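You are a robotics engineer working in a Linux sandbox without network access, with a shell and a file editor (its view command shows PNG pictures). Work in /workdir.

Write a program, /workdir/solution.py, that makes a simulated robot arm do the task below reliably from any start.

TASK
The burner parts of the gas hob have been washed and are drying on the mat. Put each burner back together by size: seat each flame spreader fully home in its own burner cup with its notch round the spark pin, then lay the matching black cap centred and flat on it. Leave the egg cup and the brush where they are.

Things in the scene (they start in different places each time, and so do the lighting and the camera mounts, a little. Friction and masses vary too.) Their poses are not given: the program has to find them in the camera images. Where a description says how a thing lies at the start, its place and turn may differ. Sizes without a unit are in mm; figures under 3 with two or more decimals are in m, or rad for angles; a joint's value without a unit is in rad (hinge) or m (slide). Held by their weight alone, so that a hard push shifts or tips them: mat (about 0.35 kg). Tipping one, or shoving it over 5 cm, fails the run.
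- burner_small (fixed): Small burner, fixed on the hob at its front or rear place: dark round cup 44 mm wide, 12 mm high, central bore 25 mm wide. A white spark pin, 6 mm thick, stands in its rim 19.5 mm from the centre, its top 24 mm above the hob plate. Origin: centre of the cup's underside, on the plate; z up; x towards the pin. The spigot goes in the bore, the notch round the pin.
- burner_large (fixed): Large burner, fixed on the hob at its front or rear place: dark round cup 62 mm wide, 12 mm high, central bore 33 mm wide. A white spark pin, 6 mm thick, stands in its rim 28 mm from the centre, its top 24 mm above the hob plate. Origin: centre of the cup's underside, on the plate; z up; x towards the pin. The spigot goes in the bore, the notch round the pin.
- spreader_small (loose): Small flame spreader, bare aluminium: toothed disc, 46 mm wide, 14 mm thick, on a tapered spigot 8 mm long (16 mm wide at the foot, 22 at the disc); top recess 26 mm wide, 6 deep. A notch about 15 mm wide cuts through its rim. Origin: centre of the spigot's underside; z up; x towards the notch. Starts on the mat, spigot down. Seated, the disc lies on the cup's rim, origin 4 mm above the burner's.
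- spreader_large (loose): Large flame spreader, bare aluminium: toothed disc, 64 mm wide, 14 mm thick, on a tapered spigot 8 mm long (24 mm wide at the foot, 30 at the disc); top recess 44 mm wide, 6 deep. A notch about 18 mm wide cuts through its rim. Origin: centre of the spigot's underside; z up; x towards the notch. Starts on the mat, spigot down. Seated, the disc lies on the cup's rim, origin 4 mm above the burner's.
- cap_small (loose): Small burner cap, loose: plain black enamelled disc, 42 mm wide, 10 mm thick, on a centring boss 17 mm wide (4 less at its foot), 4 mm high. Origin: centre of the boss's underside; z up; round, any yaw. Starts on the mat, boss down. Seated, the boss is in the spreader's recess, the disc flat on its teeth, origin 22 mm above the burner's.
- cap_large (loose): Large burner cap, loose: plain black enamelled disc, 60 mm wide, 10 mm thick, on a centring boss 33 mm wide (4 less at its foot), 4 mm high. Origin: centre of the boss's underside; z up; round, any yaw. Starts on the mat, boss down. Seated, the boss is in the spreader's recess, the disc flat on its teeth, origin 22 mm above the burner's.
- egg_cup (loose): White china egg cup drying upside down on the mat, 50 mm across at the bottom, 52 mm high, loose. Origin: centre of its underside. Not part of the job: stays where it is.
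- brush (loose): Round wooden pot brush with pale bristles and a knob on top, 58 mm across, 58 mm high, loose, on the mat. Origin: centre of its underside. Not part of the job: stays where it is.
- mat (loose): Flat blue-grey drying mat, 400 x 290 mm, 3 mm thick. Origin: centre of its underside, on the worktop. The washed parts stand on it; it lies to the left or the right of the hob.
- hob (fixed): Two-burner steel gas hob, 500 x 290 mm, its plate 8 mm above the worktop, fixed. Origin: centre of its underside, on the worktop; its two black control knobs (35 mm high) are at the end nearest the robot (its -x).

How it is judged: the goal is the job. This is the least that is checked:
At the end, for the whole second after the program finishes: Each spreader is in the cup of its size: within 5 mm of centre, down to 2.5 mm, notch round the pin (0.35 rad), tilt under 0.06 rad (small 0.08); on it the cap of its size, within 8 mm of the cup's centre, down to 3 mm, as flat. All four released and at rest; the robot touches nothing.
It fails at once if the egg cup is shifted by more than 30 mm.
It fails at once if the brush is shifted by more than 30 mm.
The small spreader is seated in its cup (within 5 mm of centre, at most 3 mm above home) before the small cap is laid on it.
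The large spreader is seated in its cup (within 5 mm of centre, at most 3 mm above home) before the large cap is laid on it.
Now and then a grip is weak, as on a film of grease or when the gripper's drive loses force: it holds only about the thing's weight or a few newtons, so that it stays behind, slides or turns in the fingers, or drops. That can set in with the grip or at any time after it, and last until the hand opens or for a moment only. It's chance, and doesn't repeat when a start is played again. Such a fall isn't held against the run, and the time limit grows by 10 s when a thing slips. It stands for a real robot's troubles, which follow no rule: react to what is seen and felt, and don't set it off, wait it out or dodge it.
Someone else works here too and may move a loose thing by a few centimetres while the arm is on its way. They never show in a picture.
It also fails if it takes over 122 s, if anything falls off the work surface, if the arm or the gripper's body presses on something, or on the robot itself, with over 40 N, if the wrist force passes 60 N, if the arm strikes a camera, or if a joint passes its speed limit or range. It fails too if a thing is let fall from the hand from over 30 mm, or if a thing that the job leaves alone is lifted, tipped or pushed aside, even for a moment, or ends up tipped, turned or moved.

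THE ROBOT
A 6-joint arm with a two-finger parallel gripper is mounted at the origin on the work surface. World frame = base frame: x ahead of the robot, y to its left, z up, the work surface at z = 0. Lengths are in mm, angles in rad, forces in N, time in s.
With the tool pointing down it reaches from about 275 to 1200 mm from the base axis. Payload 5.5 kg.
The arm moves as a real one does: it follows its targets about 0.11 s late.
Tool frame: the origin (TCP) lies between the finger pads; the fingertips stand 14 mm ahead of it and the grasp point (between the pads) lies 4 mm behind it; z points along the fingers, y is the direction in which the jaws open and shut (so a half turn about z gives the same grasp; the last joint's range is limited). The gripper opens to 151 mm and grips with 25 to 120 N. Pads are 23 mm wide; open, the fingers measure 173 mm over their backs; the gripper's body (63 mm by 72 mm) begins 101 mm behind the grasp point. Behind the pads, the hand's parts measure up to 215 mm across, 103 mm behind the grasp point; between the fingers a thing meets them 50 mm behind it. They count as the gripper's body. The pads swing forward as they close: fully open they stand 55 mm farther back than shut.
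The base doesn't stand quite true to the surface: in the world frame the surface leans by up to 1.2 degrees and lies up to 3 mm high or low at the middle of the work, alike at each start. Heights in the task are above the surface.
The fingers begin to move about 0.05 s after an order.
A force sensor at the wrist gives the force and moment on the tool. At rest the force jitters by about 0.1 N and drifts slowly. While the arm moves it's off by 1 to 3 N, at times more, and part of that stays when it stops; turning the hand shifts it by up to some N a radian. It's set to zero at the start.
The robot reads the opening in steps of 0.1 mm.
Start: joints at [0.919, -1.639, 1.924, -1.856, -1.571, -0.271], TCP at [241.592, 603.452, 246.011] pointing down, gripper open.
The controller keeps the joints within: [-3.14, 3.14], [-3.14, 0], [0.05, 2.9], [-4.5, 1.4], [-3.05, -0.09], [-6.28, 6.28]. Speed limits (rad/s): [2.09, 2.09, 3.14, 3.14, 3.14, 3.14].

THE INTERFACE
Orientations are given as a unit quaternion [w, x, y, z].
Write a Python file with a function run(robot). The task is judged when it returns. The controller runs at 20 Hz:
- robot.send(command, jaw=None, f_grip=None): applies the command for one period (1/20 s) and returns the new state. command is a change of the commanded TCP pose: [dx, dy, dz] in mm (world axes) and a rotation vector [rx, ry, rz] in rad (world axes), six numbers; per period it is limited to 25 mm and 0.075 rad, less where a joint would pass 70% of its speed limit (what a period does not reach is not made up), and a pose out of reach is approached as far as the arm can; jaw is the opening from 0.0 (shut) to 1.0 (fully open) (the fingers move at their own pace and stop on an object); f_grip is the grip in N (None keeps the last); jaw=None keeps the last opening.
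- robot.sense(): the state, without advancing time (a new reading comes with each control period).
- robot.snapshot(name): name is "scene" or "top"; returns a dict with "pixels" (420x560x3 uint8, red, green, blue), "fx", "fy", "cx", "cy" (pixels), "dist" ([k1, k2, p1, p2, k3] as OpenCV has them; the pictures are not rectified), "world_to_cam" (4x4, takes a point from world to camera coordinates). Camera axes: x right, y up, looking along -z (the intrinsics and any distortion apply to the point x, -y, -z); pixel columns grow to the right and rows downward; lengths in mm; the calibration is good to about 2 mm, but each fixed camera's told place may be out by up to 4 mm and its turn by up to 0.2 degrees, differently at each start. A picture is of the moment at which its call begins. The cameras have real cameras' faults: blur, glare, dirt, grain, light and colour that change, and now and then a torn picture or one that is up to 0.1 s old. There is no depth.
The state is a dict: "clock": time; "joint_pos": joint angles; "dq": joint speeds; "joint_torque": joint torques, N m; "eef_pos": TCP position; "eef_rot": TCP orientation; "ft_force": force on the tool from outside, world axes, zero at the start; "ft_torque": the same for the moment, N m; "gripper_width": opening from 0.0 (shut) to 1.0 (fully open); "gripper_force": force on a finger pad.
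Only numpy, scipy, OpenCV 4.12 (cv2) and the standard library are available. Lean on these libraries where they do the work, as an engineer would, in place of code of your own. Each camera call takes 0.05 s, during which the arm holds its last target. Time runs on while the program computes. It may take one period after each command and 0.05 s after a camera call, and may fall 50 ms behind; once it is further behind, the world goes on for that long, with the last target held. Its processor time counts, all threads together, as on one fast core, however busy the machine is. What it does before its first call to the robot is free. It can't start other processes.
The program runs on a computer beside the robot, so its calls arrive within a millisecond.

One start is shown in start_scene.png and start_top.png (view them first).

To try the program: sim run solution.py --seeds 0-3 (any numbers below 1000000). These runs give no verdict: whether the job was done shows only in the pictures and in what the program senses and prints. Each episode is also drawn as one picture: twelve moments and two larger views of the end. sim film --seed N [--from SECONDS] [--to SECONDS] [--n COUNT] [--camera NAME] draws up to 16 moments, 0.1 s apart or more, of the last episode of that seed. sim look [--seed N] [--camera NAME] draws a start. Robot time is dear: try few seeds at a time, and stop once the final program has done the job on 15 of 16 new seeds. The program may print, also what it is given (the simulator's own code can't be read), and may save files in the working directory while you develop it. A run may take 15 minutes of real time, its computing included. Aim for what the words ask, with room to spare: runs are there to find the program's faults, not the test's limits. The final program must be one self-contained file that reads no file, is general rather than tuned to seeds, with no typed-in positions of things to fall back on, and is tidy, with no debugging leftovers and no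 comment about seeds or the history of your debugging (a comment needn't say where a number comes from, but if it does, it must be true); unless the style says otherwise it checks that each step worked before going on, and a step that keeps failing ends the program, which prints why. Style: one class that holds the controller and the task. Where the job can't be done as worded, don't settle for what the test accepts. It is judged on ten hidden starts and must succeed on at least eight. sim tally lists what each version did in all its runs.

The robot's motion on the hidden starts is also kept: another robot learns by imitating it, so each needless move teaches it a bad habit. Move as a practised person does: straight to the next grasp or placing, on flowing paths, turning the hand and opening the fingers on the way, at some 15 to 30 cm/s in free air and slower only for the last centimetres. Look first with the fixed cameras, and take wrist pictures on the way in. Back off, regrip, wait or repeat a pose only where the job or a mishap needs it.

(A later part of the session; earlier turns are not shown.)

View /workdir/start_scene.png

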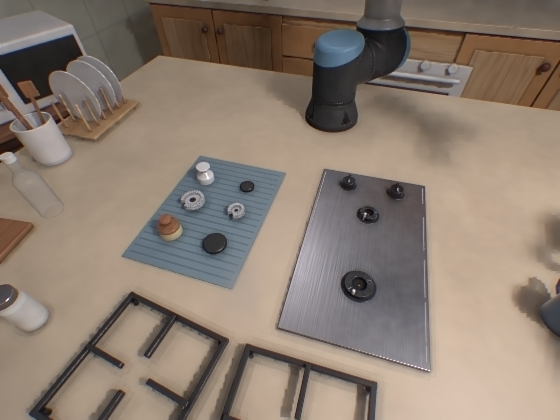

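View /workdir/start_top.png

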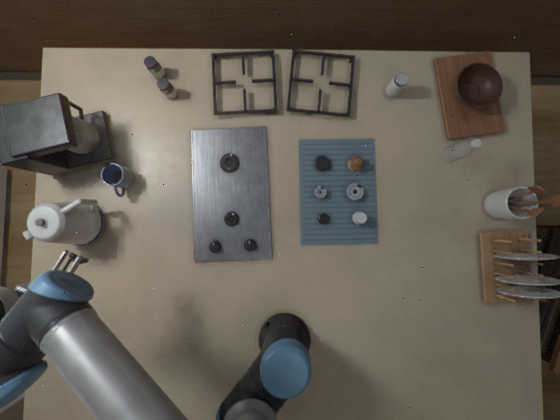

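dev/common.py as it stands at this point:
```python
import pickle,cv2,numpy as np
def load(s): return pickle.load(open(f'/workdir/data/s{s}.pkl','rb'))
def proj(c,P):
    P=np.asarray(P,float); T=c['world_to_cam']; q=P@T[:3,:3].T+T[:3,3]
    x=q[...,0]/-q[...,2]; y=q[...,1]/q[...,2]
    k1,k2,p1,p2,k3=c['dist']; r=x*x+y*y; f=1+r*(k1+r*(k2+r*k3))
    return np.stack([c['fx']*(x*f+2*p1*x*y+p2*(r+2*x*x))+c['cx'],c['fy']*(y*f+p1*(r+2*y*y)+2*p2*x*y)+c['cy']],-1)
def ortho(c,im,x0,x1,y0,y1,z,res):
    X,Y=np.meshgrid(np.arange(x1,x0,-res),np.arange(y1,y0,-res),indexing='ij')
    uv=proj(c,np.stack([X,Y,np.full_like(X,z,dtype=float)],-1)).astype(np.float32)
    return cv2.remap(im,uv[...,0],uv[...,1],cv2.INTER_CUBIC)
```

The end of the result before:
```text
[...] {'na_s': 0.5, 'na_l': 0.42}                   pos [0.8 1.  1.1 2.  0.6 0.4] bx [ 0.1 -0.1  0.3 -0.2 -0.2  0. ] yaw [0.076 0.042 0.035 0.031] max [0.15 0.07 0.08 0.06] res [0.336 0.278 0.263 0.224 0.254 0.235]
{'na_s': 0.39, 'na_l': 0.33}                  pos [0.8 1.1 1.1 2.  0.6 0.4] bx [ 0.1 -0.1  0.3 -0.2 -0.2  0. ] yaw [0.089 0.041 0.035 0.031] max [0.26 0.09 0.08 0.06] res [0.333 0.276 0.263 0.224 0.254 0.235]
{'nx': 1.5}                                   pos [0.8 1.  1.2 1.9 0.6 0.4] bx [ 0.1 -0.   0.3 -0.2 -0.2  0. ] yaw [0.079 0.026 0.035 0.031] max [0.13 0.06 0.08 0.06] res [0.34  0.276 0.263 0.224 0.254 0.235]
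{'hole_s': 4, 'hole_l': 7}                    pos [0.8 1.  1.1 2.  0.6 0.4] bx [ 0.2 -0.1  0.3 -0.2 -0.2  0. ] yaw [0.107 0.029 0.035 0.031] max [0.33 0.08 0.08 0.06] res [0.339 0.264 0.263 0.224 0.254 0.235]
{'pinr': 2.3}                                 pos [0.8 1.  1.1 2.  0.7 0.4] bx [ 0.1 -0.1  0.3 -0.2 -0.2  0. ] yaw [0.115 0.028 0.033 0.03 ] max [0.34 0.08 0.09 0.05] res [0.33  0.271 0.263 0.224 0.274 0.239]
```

```bash
cd /workdir; cat > solution.py <<'E'
"""Put the two burners of a gas hob back together: flame spreaders first, then caps.

Lengths are in mm.  All poses are in the worktop's frame (z = 0 on the worktop).  Things are
located by fitting rendered models to the pictures, and their places are kept as the scene
camera sees them.  Each part is sighted by that same camera once more just above its burner,
so the camera's mounting error drops out of the placing.
"""
from collections import deque
from types import SimpleNamespace

import cv2
import numpy as np
from scipy.optimize import least_squares
from scipy.spatial import ConvexHull
from scipy.spatial.transform import Rotation
from scipy.special import expit

PERIOD = 0.05

# How the worktop lies in the robot's base frame, measured by touching it with the fingertips.
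WORKTOP_LEAN = Rotation.from_rotvec([0.01526, -0.00461, 0.0])
WORKTOP_ORIGIN = np.array([0.0, 0.0, -1.82])
WORK_CENTRE, WORK_HALF = np.array([525.0, 0.0]), np.array([375.0, 550.0])

MAT_SIZE, MAT_TOP = (400.0, 290.0), 3.0
HOB_SIZE, HOB_TOP = (500.0, 290.0), 8.0

STROKE, TIP_AHEAD, FINGER_LINK = 151.0, 14.0, 80.0
PAD_WIDTH, PAD_THICK = 23.0, 11.0
KNUCKLE_WIDTH, KNUCKLE_THICK, KNUCKLE_HEIGHT = 44.0, 33.0, 35.0   # the joint above each pad
GRIP = 25.0
JAW_PLAY = 9.0                  # gap between each pad and the part on the way down

FREE_SPEED, NEAR_SPEED, TURN_SPEED = 260.0, 110.0, 1.3
SMOOTHING = np.hanning(10)[1:-1] / np.hanning(10).sum()
ATTEMPTS = 5


class BurnerTask:
    def __init__(self, robot):
        cv2.setNumThreads(1)
        self.robot = robot
        self.things = {}
        for size in ('large', 'small'):
            for kind in ('burner', 'spreader', 'cap'):
                self.things[f'{kind}_{size}'] = self.model(kind, size)
        for name in ('egg_cup', 'brush'):
            self.things[name] = self.model(name)
        for side in ('left', 'right'):
            self.things[f'knob_{side}'] = self.model('knob', side)
        self.mat = self.hob = None
        self.top_bias = np.zeros((3, 2))        # top camera's places minus the scene camera's
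        self.offset = np.zeros((3, 2))          # the arm's places minus the scene camera's
        self.offset_cov = np.diag(np.repeat([2.2, 0.9, 0.9], 2) ** 2)

        self.state = robot.sense()
        self.home = self.hand = self.sent = self.read_pose(0.0)
        self.recent = deque([(self.hand, 0.0)] * 3, maxlen=3)
        self.forces = deque([self.state['ft_force']] * 4, maxlen=4)
        self.trail = deque([self.hand] * len(SMOOTHING), maxlen=len(SMOOTHING))
        self.route = deque()
        self.opening = STROKE

    # ------------------------------------------------------------------ models of the things

    @staticmethod
    def model(kind, size=''):
        """A thing as a stack of flat rings, the uppermost first.

        A ring is (height, outer radius, inner radius, x of its centre, face); `shades` gives each
        face's rough brightness and blueness against its usual background.
        """
        large, solid = size == 'large', -9.0
        thing = SimpleNamespace(name=f'{kind} {size}'.strip(), kind=kind, size=size, notch=None,
                                pos=None, yaw=0.0, tilt=np.zeros(2), placed=False,
                                loose=kind not in ('burner', 'knob'))
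        if kind == 'spreader':
            rim, recess, hole = (32, 22, 7.5) if large else (23, 13, 4.5)
            rings = [(22, rim, recess, 0, 0)] + [(z, rim, recess, 0, 1) for z in (20, 18, 16)]
            rings += [(16, hole, solid, 0, 2), (16, recess + 1, solid, 0, 3)]
            rings += [(z, rim, solid, 0, 4) for z in (16, 13.3, 10.7, 8)]
            shades = [(.5, -.3), (.15, -.3), (-.7, -.3), (.45, -.3), (.1, -.3)]
            thing.notch = (0.38 if large else 0.45, recess + 0.5)       # half angle, inner radius
            thing.tip_height, thing.seat, thing.hover = 10.0, 4.0, 18.0
        elif kind == 'cap':
            rim = 30 if large else 21
            rings = [(14, rim - 3.5, solid, 0, 0), (13, rim - 1, solid, 0, 1)]
            rings += [(z, rim, solid, 0, 2) for z in (10.5, 7.5, 5)]
            shades = [(-.7, -.3), (-.7, -.3), (-.9, -.3)]
            thing.tip_height, thing.seat, thing.hover = 5.5, 22.0, 13.0
        elif kind == 'burner':
            rim, bore, pin = (31, 16.5, 28) if large else (22, 12.5, 19.5)
            rings = [(z, 2.7, solid, pin, 0) for z in range(24, 11, -2)]
            rings += [(12, rim, bore, 0, 1), (12, bore + 1, solid, 0, 2)]
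            rings += [(z, r, solid, 0, 3) for z, r in ((9, rim), (6, rim), (2.5, rim + 6), (0, rim + 6))]
            shades = [(-.9, 0), (-.9, 0), (-1.4, 0), (-1.1, 0)]
        else:
            profile, shades = {
                'knob': ([(35, 5, 0), (22, 17, 0), (15, 17, 0), (8, 18, 0), (4, 23, 0), (0, 23, 0)],
                         [(-1, 0)]),
                'egg_cup': ([(52, 20, 0), (48, 19, 1), (42, 12, 1), (34, 15, 1), (27, 20, 1),
                             (20, 23, 1), (13, 24.5, 1), (6, 25, 1), (0, 25, 1)],
                            [(.7, -.3), (.5, -.3)]),
                'brush': ([(58, 11, 0), (52, 14, 0), (45, 11, 0), (36, 22, 0), (30, 27, 0), (24, 27, 0),
                           (18, 26, 1), (12, 27, 1), (6, 28, 1), (0, 29, 1)],
                          [(-.1, -1), (.2, -.7)]),
            }[kind]
            rings = [(z, r, solid, 0, face) for z, r, face in profile]
        thing.rings = np.array(rings, np.float32)
        thing.faces = (thing.rings[:, 4:] == np.arange(len(shades))).astype(np.float32)
        thing.shades = np.array(shades, np.float32)
        thing.height, thing.radius = float(thing.rings[0, 0]), float(thing.rings[:, 1].max())
        thing.middle = float(np.average(thing.rings[:, 0], weights=thing.rings[:, 1] ** 2))
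        return thing

    @staticmethod
    def render(thing, pos, turn, eye, rays, blur, notched=True):
        """The share that each of the thing's faces has in each ray from the eye."""
        eye = ((eye - pos) @ turn).astype(np.float32)
        rays = rays @ turn.astype(np.float32)
        z, outer, inner, centre, _ = thing.rings.T[:, :, None]
        along = (z - eye[2]) / rays[:, 2]
        x, y = eye[0] + along * rays[:, 0] - centre, eye[1] + along * rays[:, 1]
        r = np.sqrt(x * x + y * y)
        inside = np.minimum(outer - r, r - inner)
        if thing.notch and notched:
            angle, root = thing.notch
            flank = np.abs(y) * float(np.cos(angle)) - x * float(np.sin(angle))
            inside = np.minimum(inside, np.maximum(flank, root - r))
        covered = np.maximum.accumulate(expit(inside / np.float32(blur)), axis=0)
        return np.diff(covered, axis=0, prepend=np.float32(0)).T @ thing.faces

    @staticmethod
    def axes(yaw):
        """Rows: the level x and y axes of something turned by yaw."""
        return np.array([[np.cos(yaw), np.sin(yaw)], [-np.sin(yaw), np.cos(yaw)]])

    @staticmethod
    def wrap(angle, period=2 * np.pi):
        return (angle + period / 2) % period - period / 2

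    @staticmethod
    def terms(pos):
        """Terms of a correction that varies linearly over the worktop."""
        return np.array([1.0, *(pos[:2] - WORK_CENTRE) / 300.0])

    def for_arm(self, pos):
        """The arm's x and y of a place seen by the scene camera."""
        return pos[:2] + self.terms(pos) @ self.offset

    def for_camera(self, view, pos):
        """Where this view's camera sees a place seen by the scene camera."""
        return pos + np.append(self.terms(pos) @ self.top_bias, 0.0) * (view.name == 'top')

    def inset(self, slab, xy):
        """How far inside the outline of the mat or the hob a point lies."""
        return np.min(slab.half - np.abs((xy - slab.centre) @ self.axes(slab.yaw).T), axis=-1)

    def floor_at(self, xy):
        return next((slab.top for slab in (self.hob, self.mat) if self.inset(slab, xy) > 0), 0.0)

    def others(self, part):
        return [t for t in self.things.values() if t is not part and t.pos is not None]

    # ------------------------------------------------------------------ vision

    def look(self, name='scene', frames=1):
        """An undistorted picture as brightness and blueness, with the hand masked out."""
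        shots = [self.robot.snapshot(name) for _ in range(frames)]
        shot = shots[0]
        pixels = shot['pixels']
        if frames == 3:     # the median rejects a torn picture
            a, b, c = (s['pixels'] for s in shots)
            pixels = np.maximum(np.minimum(a, b), np.minimum(np.maximum(a, b), c))
        lens = np.array([[shot['fx'], 0, shot['cx']], [0, shot['fy'], shot['cy']], [0, 0, 1]])
        if name == 'top':
            median = cv2.medianBlur(pixels, 3)
            red, green, blue = cv2.split(pixels.astype(np.int16) - median)
            hot = np.abs(red - green) + np.abs(blue - green) > 45
            pixels = np.where(hot[..., None], median, pixels)
        image = cv2.transform(cv2.sqrt(pixels + np.float32(8)), np.array([[1 / 3] * 3, [-1.5, 0, 1.5]]))
        if np.any(shot['dist']):
            image = cv2.undistort(image, lens, np.asarray(shot['dist'], float))
        else:
            image = cv2.GaussianBlur(image, None, 0.55)
        pose = np.diag([1.0, -1.0, -1.0]) @ shot['world_to_cam'][:3]
        matrix = lens @ np.c_[pose[:, :3] @ WORKTOP_LEAN.as_matrix(), pose @ np.append(WORKTOP_ORIGIN, 1)]
        back = np.linalg.inv(matrix[:, :3])
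        view = SimpleNamespace(name=name, image=image, matrix=matrix, back=back, focal=shot['fx'],
                               eye=-back @ matrix[:, 3], clear=np.ones(image.shape[:2], np.uint8))
        self.mask_hand(view)
        return view

    @staticmethod
    def project(view, points):
        q = points @ view.matrix[:, :3].T + view.matrix[:, 3]
        return q[..., :2] / q[..., 2:]

    def mask_hand(self, view):
        """Clear view.clear wherever the hand is, or was when a late picture was taken."""
        gap = self.width / 2
        drop = self.tip_drop(self.width)
        body = [[(32, -45, 45, 100), (32, -45, 45, 215)], [(55, -55, 55, 205), (55, -55, 55, 400)]]
        finger = [[(13, gap - 1, gap + PAD_THICK, -drop), (13, gap - 1, gap + PAD_THICK + 3, 30 - drop)],
                  [(22, gap - 1, gap + KNUCKLE_THICK, 30 - drop), (22, gap, gap + KNUCKLE_THICK, 65 - drop),
                   (22, 0, 45, 105)]]
        for sections, side in [(s, 1) for s in body + finger] + [(s, -1) for s in finger]:
            corners = np.array([(sign * x, side * y, z) for x, y0, y1, z in sections
                                for sign in (-1, 1) for y in (y0, y1)])
            points = [np.c_[corners[:, :2] @ self.axes(hand[3]) + hand[:2] - self.terms(hand) @ self.offset,
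                            corners[:, 2] + hand[2]] for hand, _ in self.recent]
            outline = cv2.convexHull(np.round(self.project(view, np.vstack(points))).astype(np.int32))
            cv2.fillConvexPoly(view.clear, outline, 0)

    @staticmethod
    def overhead(view, image, corner, shape, z, cell):
        """The image resampled on a level grid at height z, indexed [x, y]."""
        grid = np.array([[0, cell, corner[0]], [cell, 0, corner[1]], [0, 0, z], [0, 0, 1]])
        return cv2.warpPerspective(image, view.matrix @ grid, (int(shape[1]), int(shape[0])),
                                   flags=cv2.INTER_LINEAR | cv2.WARP_INVERSE_MAP)

    def find_slabs(self, views):
        """The mat and the hob: the worktop is yellow, the hob grey and the mat blue."""
        cell, corner = 4.0, WORK_CENTRE - WORK_HALF
        plans = [self.overhead(v, v.image, corner, 2 * WORK_HALF / cell, 5.0, cell) for v in views]
        blue = cv2.medianBlur(np.mean([p[..., 1] / p[..., 0] for p in plans], axis=0), 5)
        worktop, mat = np.percentile(blue, [25, 94])
        blue = (blue - worktop) / (mat - worktop)
        slabs = []
        for size, top, low, high in ((MAT_SIZE, MAT_TOP, 0.76, 2.0), (HOB_SIZE, HOB_TOP, 0.28, 0.76)):
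            mask = cv2.morphologyEx(cv2.inRange(blue, low, high), cv2.MORPH_OPEN, np.ones((5, 5)))
            _, labels, stats, _ = cv2.connectedComponentsWithStats(mask)
            if len(stats) < 2:
                raise RuntimeError('the mat and the hob are not both in view')
            cells = np.argwhere(labels == 1 + np.argmax(stats[1:, cv2.CC_STAT_AREA]))
            centre, sides, degrees = cv2.minAreaRect((cells * cell + corner).astype(np.float32))
            yaw = np.radians(degrees) + np.pi / 2 * (sides[1] > sides[0])
            slabs.append(SimpleNamespace(centre=np.array(centre), yaw=self.wrap(yaw, np.pi),
                                         half=np.array(size) / 2, top=top))
        self.mat, self.hob = slabs

    def match(self, thing, view, centre, half):
        """How well the picture's edges match the thing's (0 to 1), on a grid of places round centre."""
        cell, z = 2.0, centre[2] + thing.middle
        centre = self.for_camera(view, centre)
        rim = int((thing.radius + 0.5 * thing.height + 4) / cell)
        span = (np.broadcast_to(half, 2) / cell).astype(int)

        def edges(image):
            return np.dstack([cv2.Sobel(image, cv2.CV_32F, dx, 1 - dx, scale=1 / 8) for dx in (0, 1)])

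        grid = np.indices((2 * rim + 1,) * 2).reshape(2, -1).T * cell - rim * cell + centre[:2]
        rays = (np.c_[grid, np.full(len(grid), z)] - view.eye).astype(np.float32)
        shares = self.render(thing, centre, np.eye(3), view.eye, rays, 1.1, notched=False)
        wanted = edges((shares @ thing.shades).reshape(2 * rim + 1, -1, 2))
        weight = np.linalg.norm(wanted, axis=2)

        window = (centre[:2] - (span + rim) * cell, 2 * (span + rim) + 1, z, cell)
        clear = self.overhead(view, view.clear, *window).astype(np.float32)
        found = edges(self.overhead(view, view.image, *window))
        found *= (clear / np.sqrt(np.sum(found ** 2, axis=2) + 0.15 ** 2))[..., None]
        in_view = cv2.matchTemplate(clear, weight, cv2.TM_CCORR)
        score = cv2.matchTemplate(found, wanted, cv2.TM_CCORR) / np.maximum(in_view, 0.5 * weight.sum())
        return score, in_view / weight.sum(), (np.moveaxis(np.indices(score.shape), 0, -1) - span) * cell

    def search(self, thing, views, centre, half, slab=None):
        """The best matching free place round centre, its score, and how much of centre is in view."""
        matches = [self.match(thing, view, centre, half) for view in views]
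        score, in_view, shifts = matches[0]
        if len(views) > 1:      # the cameras need not agree exactly
            score = (score + cv2.dilate(matches[1][0], np.ones((7, 7)))) / 2
        places = centre[:2] + shifts
        for other in self.others(thing):
            if other.loose == thing.loose and not other.placed or thing.kind == 'cap':
                apart = np.hypot(*np.moveaxis(places - other.pos[:2], -1, 0))
                score[apart < 0.75 * (other.radius + thing.radius)] = -1
        if slab:
            score[self.inset(slab, places) < 0] = -1
        best = np.unravel_index(np.argmax(score), score.shape)
        return np.append(places[best], centre[2]), score[best], in_view[len(score) // 2, score.shape[1] // 2]

    def comparison(self, thing, view, pos):
        """A function giving the mismatch between the picture round pos and the thing in a given pose.

        The faces' and the background's colours are solved for, and only steps between neighbouring
        pixels are compared, so that lighting and shadows matter little.
        """
        shift = self.for_camera(view, pos) - pos
        middle = pos + shift + [0, 0, thing.middle]
        centre = self.project(view, middle)
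        pixel = view.matrix[2] @ np.append(middle, 1) / view.focal
        n = int(1.3 * (thing.radius + 0.5 * thing.height + 12) / pixel)
        uv = np.moveaxis(np.indices((2 * n + 1,) * 2), 0, -1) - n + np.round(centre).astype(int)
        uv = np.clip(uv, 0, np.array(view.clear.shape[::-1]) - 1)
        rays = (np.dstack([uv, np.ones(uv.shape[:2])]) @ view.back.T).astype(np.float32)
        cover = self.render(thing, pos + shift, np.eye(3), view.eye, rays.reshape(-1, 3), 2.0, False)
        used = cover.sum(axis=1).reshape(uv.shape[:2]) > expit(-(6 + pixel) / 2)
        used &= view.clear[uv[..., 1], uv[..., 0]] > 0
        index = np.cumsum(used).reshape(used.shape) - 1
        across, down = used[1:] & used[:-1], used[:, 1:] & used[:, :-1]
        first = np.r_[index[1:][across], index[:, 1:][down]]
        second = np.r_[index[:-1][across], index[:, :-1][down]]
        uv, rays = uv[used], rays[used]
        colours = view.image[uv[:, 1], uv[:, 0]]
        steps = colours[first] - colours[second]
        steps = steps / np.sqrt(np.sum(steps ** 2) + 1e-6)
        slope = (uv - centre) * pixel / thing.radius
        bearing = np.arctan2(slope[:, 1], slope[:, 0])[:, None] * np.arange(4)
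        waves = np.c_[np.cos(bearing), np.sin(bearing[:, 1:])]

        def mismatch(pose):
            turn = (Rotation.from_rotvec([*pose[4:], 0]) * Rotation.from_rotvec([0, 0, pose[3]])).as_matrix()
            origin = pose[:3] + shift + thing.middle * ([0, 0, 1] - turn[:, 2])
            shares = self.render(thing, origin, turn, view.eye, rays, 0.4 * pixel)
            basis = np.c_[shares, shares[:, 1:2] * slope, shares[:, -1:] * slope,
                          (1 - shares.sum(axis=1, keepdims=True)) * waves]
            basis = basis[first] - basis[second]
            normal = basis.T @ basis + 1e-3 * np.eye(basis.shape[1])
            return (steps - basis @ np.linalg.solve(normal, basis.T @ steps)).ravel()

        return mismatch

    def fit(self, thing, views, pos, yaw=None, lifted=False, tilts=()):
        """Refine a pose; yaw None tries all turns.  Height is fitted if lifted, tilt about the given axes."""
        parts = [self.comparison(thing, view, pos) for view in views]
        turning = thing.kind in ('spreader', 'burner')

        def mismatch(pose):
            return np.concatenate([part(pose) for part in parts])

        def best_of(poses):
            return min(poses, key=lambda pose: np.sum(mismatch(pose) ** 2))

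        unit = np.eye(6)
        pose = np.r_[pos, yaw or 0.0, 0.0, 0.0]
        if turning and yaw is None:
            pose = best_of([pose + unit[3] * turn for turn in np.linspace(-np.pi, np.pi, 20, endpoint=False)])
        free = [unit[0], unit[1]] + [unit[2]] * lifted + [unit[3] / thing.radius] * turning
        free = np.array(free + [np.r_[np.zeros(4), axis] / thing.radius for axis in tilts])

        def slopes(x):
            here = mismatch(pose + x @ free)
            return np.transpose([(mismatch(pose + x @ free + 0.2 * way) - here) / 0.2 for way in free])

        result = least_squares(lambda x: mismatch(pose + x @ free), np.zeros(len(free)), slopes,
                               x_scale=2.0, ftol=2e-3, max_nfev=7)
        pose = pose + result.x @ free
        return SimpleNamespace(pos=pose[:3], yaw=pose[3], tilt=pose[4:], quality=1 - 2 * result.cost / len(views))

    def survey(self):
        """Find everything with both cameras, and learn how far the two disagree."""
        views = [self.look('scene', 3), self.look('top', 3)]
        self.find_slabs(views)
        terms, differences = [], []
        for name in ('burner_large', 'burner_small', 'knob_left', 'knob_right', 'brush', 'egg_cup',
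                     'spreader_large', 'cap_large', 'cap_small', 'spreader_small'):
            thing = self.things[name]
            slab = self.mat if thing.loose else self.hob
            along, half = {'burner': (0, (160, 30)), 'knob': (-200, (40, 110))}.get(
                thing.kind, (0, slab.half @ np.abs(self.axes(slab.yaw))))
            centre = np.append(slab.centre + along * self.axes(slab.yaw)[0], slab.top)
            thing.pos, score, _ = self.search(thing, views, centre, half, slab)
            if score < 0.25:
                raise RuntimeError(f'cannot find the {thing.name}')
            if thing.kind in ('burner', 'spreader', 'cap'):
                fits = [self.fit(thing, [view], self.search(thing, [view], thing.pos, 8)[0]) for view in views]
                thing.pos = fits[0].pos
                terms.append(self.terms(thing.pos))
                differences.append((fits[1].pos - fits[0].pos)[:2])
        terms = np.array(terms)
        self.top_bias = np.linalg.solve(terms.T @ terms + np.diag([0, 0.5, 0.5]), terms.T @ differences)
        self.offset = self.top_bias / 2
        for thing in self.things.values():
            if thing.kind in ('burner', 'spreader', 'cap'):
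                found = self.fit(thing, views, thing.pos)
                thing.pos, thing.yaw = found.pos, found.yaw

    def track(self, view, part):
        """Follow the loose things that have been moved; True if any has."""
        moved = False
        for thing in self.things.values():
            if not thing.loose or thing.placed:
                continue
            pos, score, in_view = self.search(thing, [view], thing.pos, 60)
            if in_view > 0.4 and score > 0.35 and np.linalg.norm(pos - thing.pos) > 6:
                thing.pos, moved = pos, True
                if thing.kind in ('spreader', 'cap'):
                    found = self.fit(thing, [view], pos)
                    thing.pos, thing.yaw = found.pos, found.yaw
                print(f'{self.clock:.1f} s: the {thing.name} has been moved')
        return moved

    # ------------------------------------------------------------------ motion

    @property
    def clock(self):
        return self.state['clock']

    @property
    def width(self):
        return self.state['gripper_width'] * STROKE

    @staticmethod
    def tip_drop(width):
        """How far the fingertips stand below the TCP: they swing back as the hand opens."""
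        return TIP_AHEAD - FINGER_LINK + np.sqrt(FINGER_LINK ** 2 - (width / 2 + 0.5) ** 2)

    @property
    def tips(self):
        return self.hand[2] - self.tip_drop(self.width)

    def read_pose(self, near_yaw):
        """The hand's x, y, z and yaw."""
        x_axis = (WORKTOP_LEAN.inv() * Rotation.from_quat(self.state['eef_rot'], scalar_first=True)).apply([1, 0, 0])
        yaw = near_yaw + self.wrap(np.arctan2(x_axis[1], x_axis[0]) - near_yaw)
        return np.append(WORKTOP_LEAN.inv().apply(self.state['eef_pos'] - WORKTOP_ORIGIN), yaw)

    def command(self, pose):
        """Send the hand towards a pose for one period, square to the worktop."""
        change = pose - self.sent
        change /= max(1.0, np.linalg.norm(change[:3]) / 22.0, abs(change[3]) / 0.072)
        self.sent = self.sent + change
        wanted = WORKTOP_LEAN * Rotation.from_euler('ZX', [self.sent[3], np.pi])
        turn = (wanted * self.sent_turn.inv()).as_rotvec()
        self.sent_turn = wanted
        self.state = self.robot.send(np.r_[WORKTOP_LEAN.apply(change[:3]), turn],
                                     jaw=self.opening / STROKE, f_grip=GRIP)
        self.hand = self.read_pose(self.hand[3])
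        self.recent.append((self.hand, 0.0))
        self.forces.append(self.state['ft_force'])

    def step(self):
        """One period along the route, whose corners and changes of speed are smoothed."""
        self.trail.append(self.route.popleft() if self.route else self.trail[-1])
        self.command(SMOOTHING @ np.array(self.trail))

    def halt(self):
        """Drop the route; the next one starts from the pose last commanded."""
        self.route.clear()
        self.trail.extend([self.sent] * len(SMOOTHING))

    def arrived(self, within):
        return not self.route and np.linalg.norm((self.hand - self.trail[-1]) * [1, 1, 1, 30]) < within

    def bumped(self):
        return np.linalg.norm(self.forces[-1] - self.forces[0]) > 8.0

    def set_route(self, poses, speeds):
        poses = np.array([self.trail[-1], *poses])
        legs = np.diff(poses, axis=0)
        times = np.maximum(np.linalg.norm(legs[:, :3], axis=1) / speeds, np.abs(legs[:, 3]) / TURN_SPEED)
        times = np.r_[0.0, np.cumsum(times)]
        ticks = np.arange(1, times[-1] / PERIOD + 1) * PERIOD
        self.route = deque(np.transpose([np.interp(ticks, times, column) for column in poses.T]))

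    def route_to(self, goal, part, carrying):
        """An arch from the present pose to the goal that clears the things on the way."""
        start = self.trail[-1]
        opening = 2 * part.radius + 2 * JAW_PLAY * (not carrying)
        drop = self.tip_drop(opening)
        hang = drop + part.tip_height * carrying
        length = np.linalg.norm(goal[:2] - start[:2])
        share = np.linspace(0, 1, 41)
        path = start + share[:, None] * (goal - start)
        if carrying:
            lift, entry, margin = start[2] + 12, goal[2] + 6, 8.0
        else:
            lift, entry, margin = start[2], goal[2] + 50, 30.0
        path[:, 2] = lift + share * (entry - lift) + min(0.06 * length, 25) * 2 * np.sqrt(share * (1 - share))
        for thing in self.others(part if carrying else None):
            apart = np.linalg.norm(path[:, :2] - self.for_arm(thing.pos), axis=1) - thing.radius - opening / 2
            top = thing.pos[2] + thing.height + 12
            tall = thing.kind in ('egg_cup', 'brush')
            near = apart < PAD_THICK + margin + 20 * tall
            path[near, 2] = np.maximum(path[near, 2], top + hang)
        outline = np.r_[np.c_[share, path[:, 2]], [(0, -1e3), (1, -1e3)]]
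        corners = np.sort(ConvexHull(outline).vertices)[:-2]
        path[:, 2] = np.interp(share, share[corners], path[corners, 2])
        near_goal = goal + [0, 0, min(15.0, path[-1, 2] - goal[2]), 0]
        self.set_route([*path, near_goal, goal],
                       np.r_[NEAR_SPEED * 1.3, [FREE_SPEED] * 40, NEAR_SPEED * 1.5, NEAR_SPEED * 0.7])

    # ------------------------------------------------------------------ the task

    def burner_of(self, part):
        return self.things[f'burner_{part.size}']

    def finger_room(self, part, yaws):
        """The gap that the open fingers leave to the part's neighbours, for each yaw of the hand."""
        room = np.full(len(yaws), np.inf)
        gap = part.radius + JAW_PLAY
        tips = part.pos[2] + part.tip_height
        for other in self.others(part):
            away = other.pos[:2] - part.pos[:2]
            x = np.abs(away @ [np.cos(yaws), np.sin(yaws)])
            y = np.abs(away @ [-np.sin(yaws), np.cos(yaws)])
            for wide, thick, height in ((PAD_WIDTH, PAD_THICK, 0), (KNUCKLE_WIDTH, KNUCKLE_THICK, KNUCKLE_HEIGHT)):
                rings = other.rings[other.pos[2] + other.rings[:, 0] > tips + height - 1]
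                if len(rings):
                    distance = np.hypot(np.maximum(x - wide / 2, 0),
                                        np.maximum(np.abs(y - gap - thick / 2) - thick / 2, 0))
                    room = np.minimum(room, distance - np.max(rings[:, 1] + rings[:, 3]))
        return room

    def choose_grasp(self, part):
        """The hand's pose for taking a part: room for the fingers, a good view, little turning."""
        burner = self.burner_of(part)
        now = self.trail[-1][3]
        yaws = now + np.linspace(-np.pi, np.pi, 145)
        room = self.finger_room(part, yaws)
        cost = 0.5 * np.abs(yaws - now) + 0.25 * np.maximum(14 - room, 0) + 2.0 * np.maximum(6 - room, 0)
        facing = np.arctan2(*(self.scene_eye - burner.pos)[1::-1])
        if part.notch:
            off_notch = np.abs(self.wrap(yaws - part.yaw, np.pi))
            cost += 1.0 * off_notch ** 2 + 50 * np.maximum(off_notch - 0.7, 0)
            placing = yaws + self.wrap(burner.yaw - part.yaw)
            cost += 1.5 * self.wrap(placing - facing, np.pi) ** 2 + 3 * (np.abs(placing) > 4.5)
        else:
            cost += 0.8 * self.wrap(yaws - facing, np.pi) ** 2
        z = part.pos[2] + part.tip_height + self.tip_drop(2 * part.radius)
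        return np.r_[self.for_arm(part.pos), z, yaws[np.argmin(cost)]], room[np.argmin(cost)]

    def reach(self, part):
        """Bring the open hand round the part, watching on the way in whether anything has been moved."""
        grasp, room = self.choose_grasp(part)
        self.route_to(grasp, part, False)
        looks = [170.0, 55.0]
        start = self.hand[2]
        while not self.arrived(2.5):
            if self.hand[2] > min(start + 18, 60):
                self.opening = 2 * (part.radius + JAW_PLAY)
            self.step()
            if self.bumped():
                return 'the hand bumped into something'
            if looks and np.linalg.norm(self.hand[:3] - grasp[:3]) < looks[0]:
                looks.pop(0)
                if self.track(self.look(), part):
                    grasp, room = self.choose_grasp(part)
                    if not looks:
                        self.halt()
                    self.route_to(grasp, part, False)
        return None

    def holds(self, part):
        return abs(self.width - 2 * part.radius) < 2.5

    def grip(self, part):
        self.opening = 0.0
        before = np.inf
        for count in range(30):
            self.step()
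            if count > 2 and before - self.width < 0.3:
                break
            before = self.width
        return None if self.holds(part) else 'the grip missed'

    def carry(self, part):
        burner = self.burner_of(part)
        taken = self.hand
        in_hand = self.axes(taken[3]) @ (self.for_arm(part.pos) - taken[:2])
        yaw = taken[3]
        if part.notch:
            yaw += self.wrap(burner.yaw - part.yaw)
        else:
            facing = np.arctan2(*(self.scene_eye - burner.pos)[1::-1])
            askew = self.wrap(yaw - facing, np.pi)
            yaw += np.clip(askew, -0.4, 0.4) - askew
        rise = HOB_TOP + part.seat + part.hover - part.pos[2]
        hover = np.r_[self.for_arm(burner.pos) - in_hand[0] * self.axes(yaw)[0], self.trail[-1][2] + rise, yaw]
        self.route_to(hover, part, True)
        while not self.arrived(0.6):
            self.step()
            if not self.holds(part):
                return 'it slipped out of the fingers'
        self.step()
        view = self.look()
        expected = np.append(burner.pos[:2], HOB_TOP + part.seat + part.hover + self.hand[2] - hover[2])
        seen = self.fit(part, [view], expected, burner.yaw)
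        seen = self.fit(part, [view], seen.pos, seen.yaw)
        print('hover', part.name, (seen.pos - expected).round(2), round(seen.yaw - burner.yaw, 3), round(seen.quality, 2))
        goal = hover - [0, 0, part.hover, 0]
        goal[:2] = self.hand[:2] + burner.pos[:2] - seen.pos[:2]
        goal[3] += burner.yaw - seen.yaw
        return self.lower(part, goal)

    def lower(self, part, goal):
        rest = np.mean(self.forces, axis=0)
        pose = self.sent.copy()
        for count in range(80):
            force = self.state['ft_force'] - rest
            height = self.hand[2] - goal[2]
            if force[2] > 1.5 and height < 1.0:
                break
            if np.linalg.norm(force) > 4:
                print('contact', height, force)
                self.halt()
                return 'it did not go home'
            pose[[0, 1, 3]] += 0.45 * (goal - pose)[[0, 1, 3]]
            pose[2] -= min(0.5 * (count + 1), 2.5, max(0.22, 0.3 * (pose[2] - goal[2])))
            if height < -0.8:
                break
            self.command(pose)
        print('seat', round(height, 2), force.round(1), count)
        self.halt()
        return None

    def release(self, part):
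        self.opening = 2 * (part.radius + JAW_PLAY)
        while self.width < self.opening - 14 and self.width > 2 * part.radius - 3:
            self.step()

    def assemble(self, part):
        for _ in range(ATTEMPTS):
            trouble = self.reach(part) or self.grip(part) or self.carry(part)
            if not trouble:
                self.release(part)
                part.pos, part.placed = self.burner_of(part).pos + [0, 0, part.seat], True
                return
            raise RuntimeError(f'{self.clock:.1f} {part.name}: {trouble}')

    def run(self):
        self.sent_turn = Rotation.from_quat(self.state['eef_rot'], scalar_first=True)
        try:
            self.survey()
            self.scene_eye = np.array([990., 135, 630])
            for name in ('spreader_large', 'spreader_small', 'cap_large', 'cap_small'):
                self.assemble(self.things[name])
        except RuntimeError as error:
            print(f'Stopped: {error}')
        self.halt()
        self.set_route([self.sent + [0, 0, 90, 0]], 200.)
        while not self.arrived(2):
            self.step()
        self.look()


def run(robot):
    BurnerTask(robot).run()
E
cat > dev/off.py <<'E'
import sys,time; sys.path[:0]=['dev','.']
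from common import *
import solution as S
np.set_printoptions(precision=2,suppress=True,linewidth=200)
class Fake:
    def __init__(s,d): s.d=d; s.i={'scene':0,'top':0}
    def sense(s): return s.d['state']
    def snapshot(s,n): s.i[n]+=1; return s.d[n][(s.i[n]-1)%len(s.d[n])]
if __name__=='__main__':
  for seed in eval(sys.argv[1]):
    T=S.BurnerTask(Fake(load(seed))); t=time.process_time()
    try: T.survey()
    except RuntimeError as e: print(seed,e); continue
    print(seed,'%.2fs'%(time.process_time()-t),'bias',T.top_bias.ravel(),'mat',T.mat.centre,'hob',T.hob.centre)
    vs=[T.look('scene'),T.look('top')]
    for n,th in T.things.items():
        if th.kind=='knob': continue
        o=[]
        for v in vs:
            p,sc,_=T.search(th,[v],th.pos,8); m,_,sh=T.match(th,v,th.pos,250); pl=th.pos[:2]+sh
            for u in T.things.values(): m[np.linalg.norm(pl-u.pos[:2],axis=-1)<.75*(u.radius+th.radius)]=0
            m[pl[...,0]>800]=0; m[pl[...,0]<200]=0; m[abs(pl[...,1])>450]=0
            o.append('%.2f/%.2f'%(sc,m.max()))
            if th.kind in('cap','burner','spreader'):
                f=T.fit(th,[v],p); o.append('%s %5.2f q%.2f'%((f.pos-th.pos)[:2].round(1),T.wrap(f.yaw-th.yaw),f.quality))
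        print('   %-15s'%n,th.pos[:2].round(1),'%.2f'%th.yaw,*o,sep='\t')
E
OMP_NUM_THREADS=1 python3 dev/off.py "range(12)"
```

```text
0 the mat and the hob are not both in view
1 the mat and the hob are not both in view
2 the mat and the hob are not both in view
3 the mat and the hob are not both in view
4 the mat and the hob are not both in view
5 the mat and the hob are not both in view
6 the mat and the hob are not both in view
7 the mat and the hob are not both in view
8 the mat and the hob are not both in view
9 the mat and the hob are not both in view
10 the mat and the hob are not both in view
11 the mat and the hob are not both in view
/workdir/solution.py:226: RuntimeWarning: invalid value encountered in divide
  blue = cv2.medianBlur(np.mean([p[..., 1] / p[..., 0] for p in plans], axis=0), 5)
```

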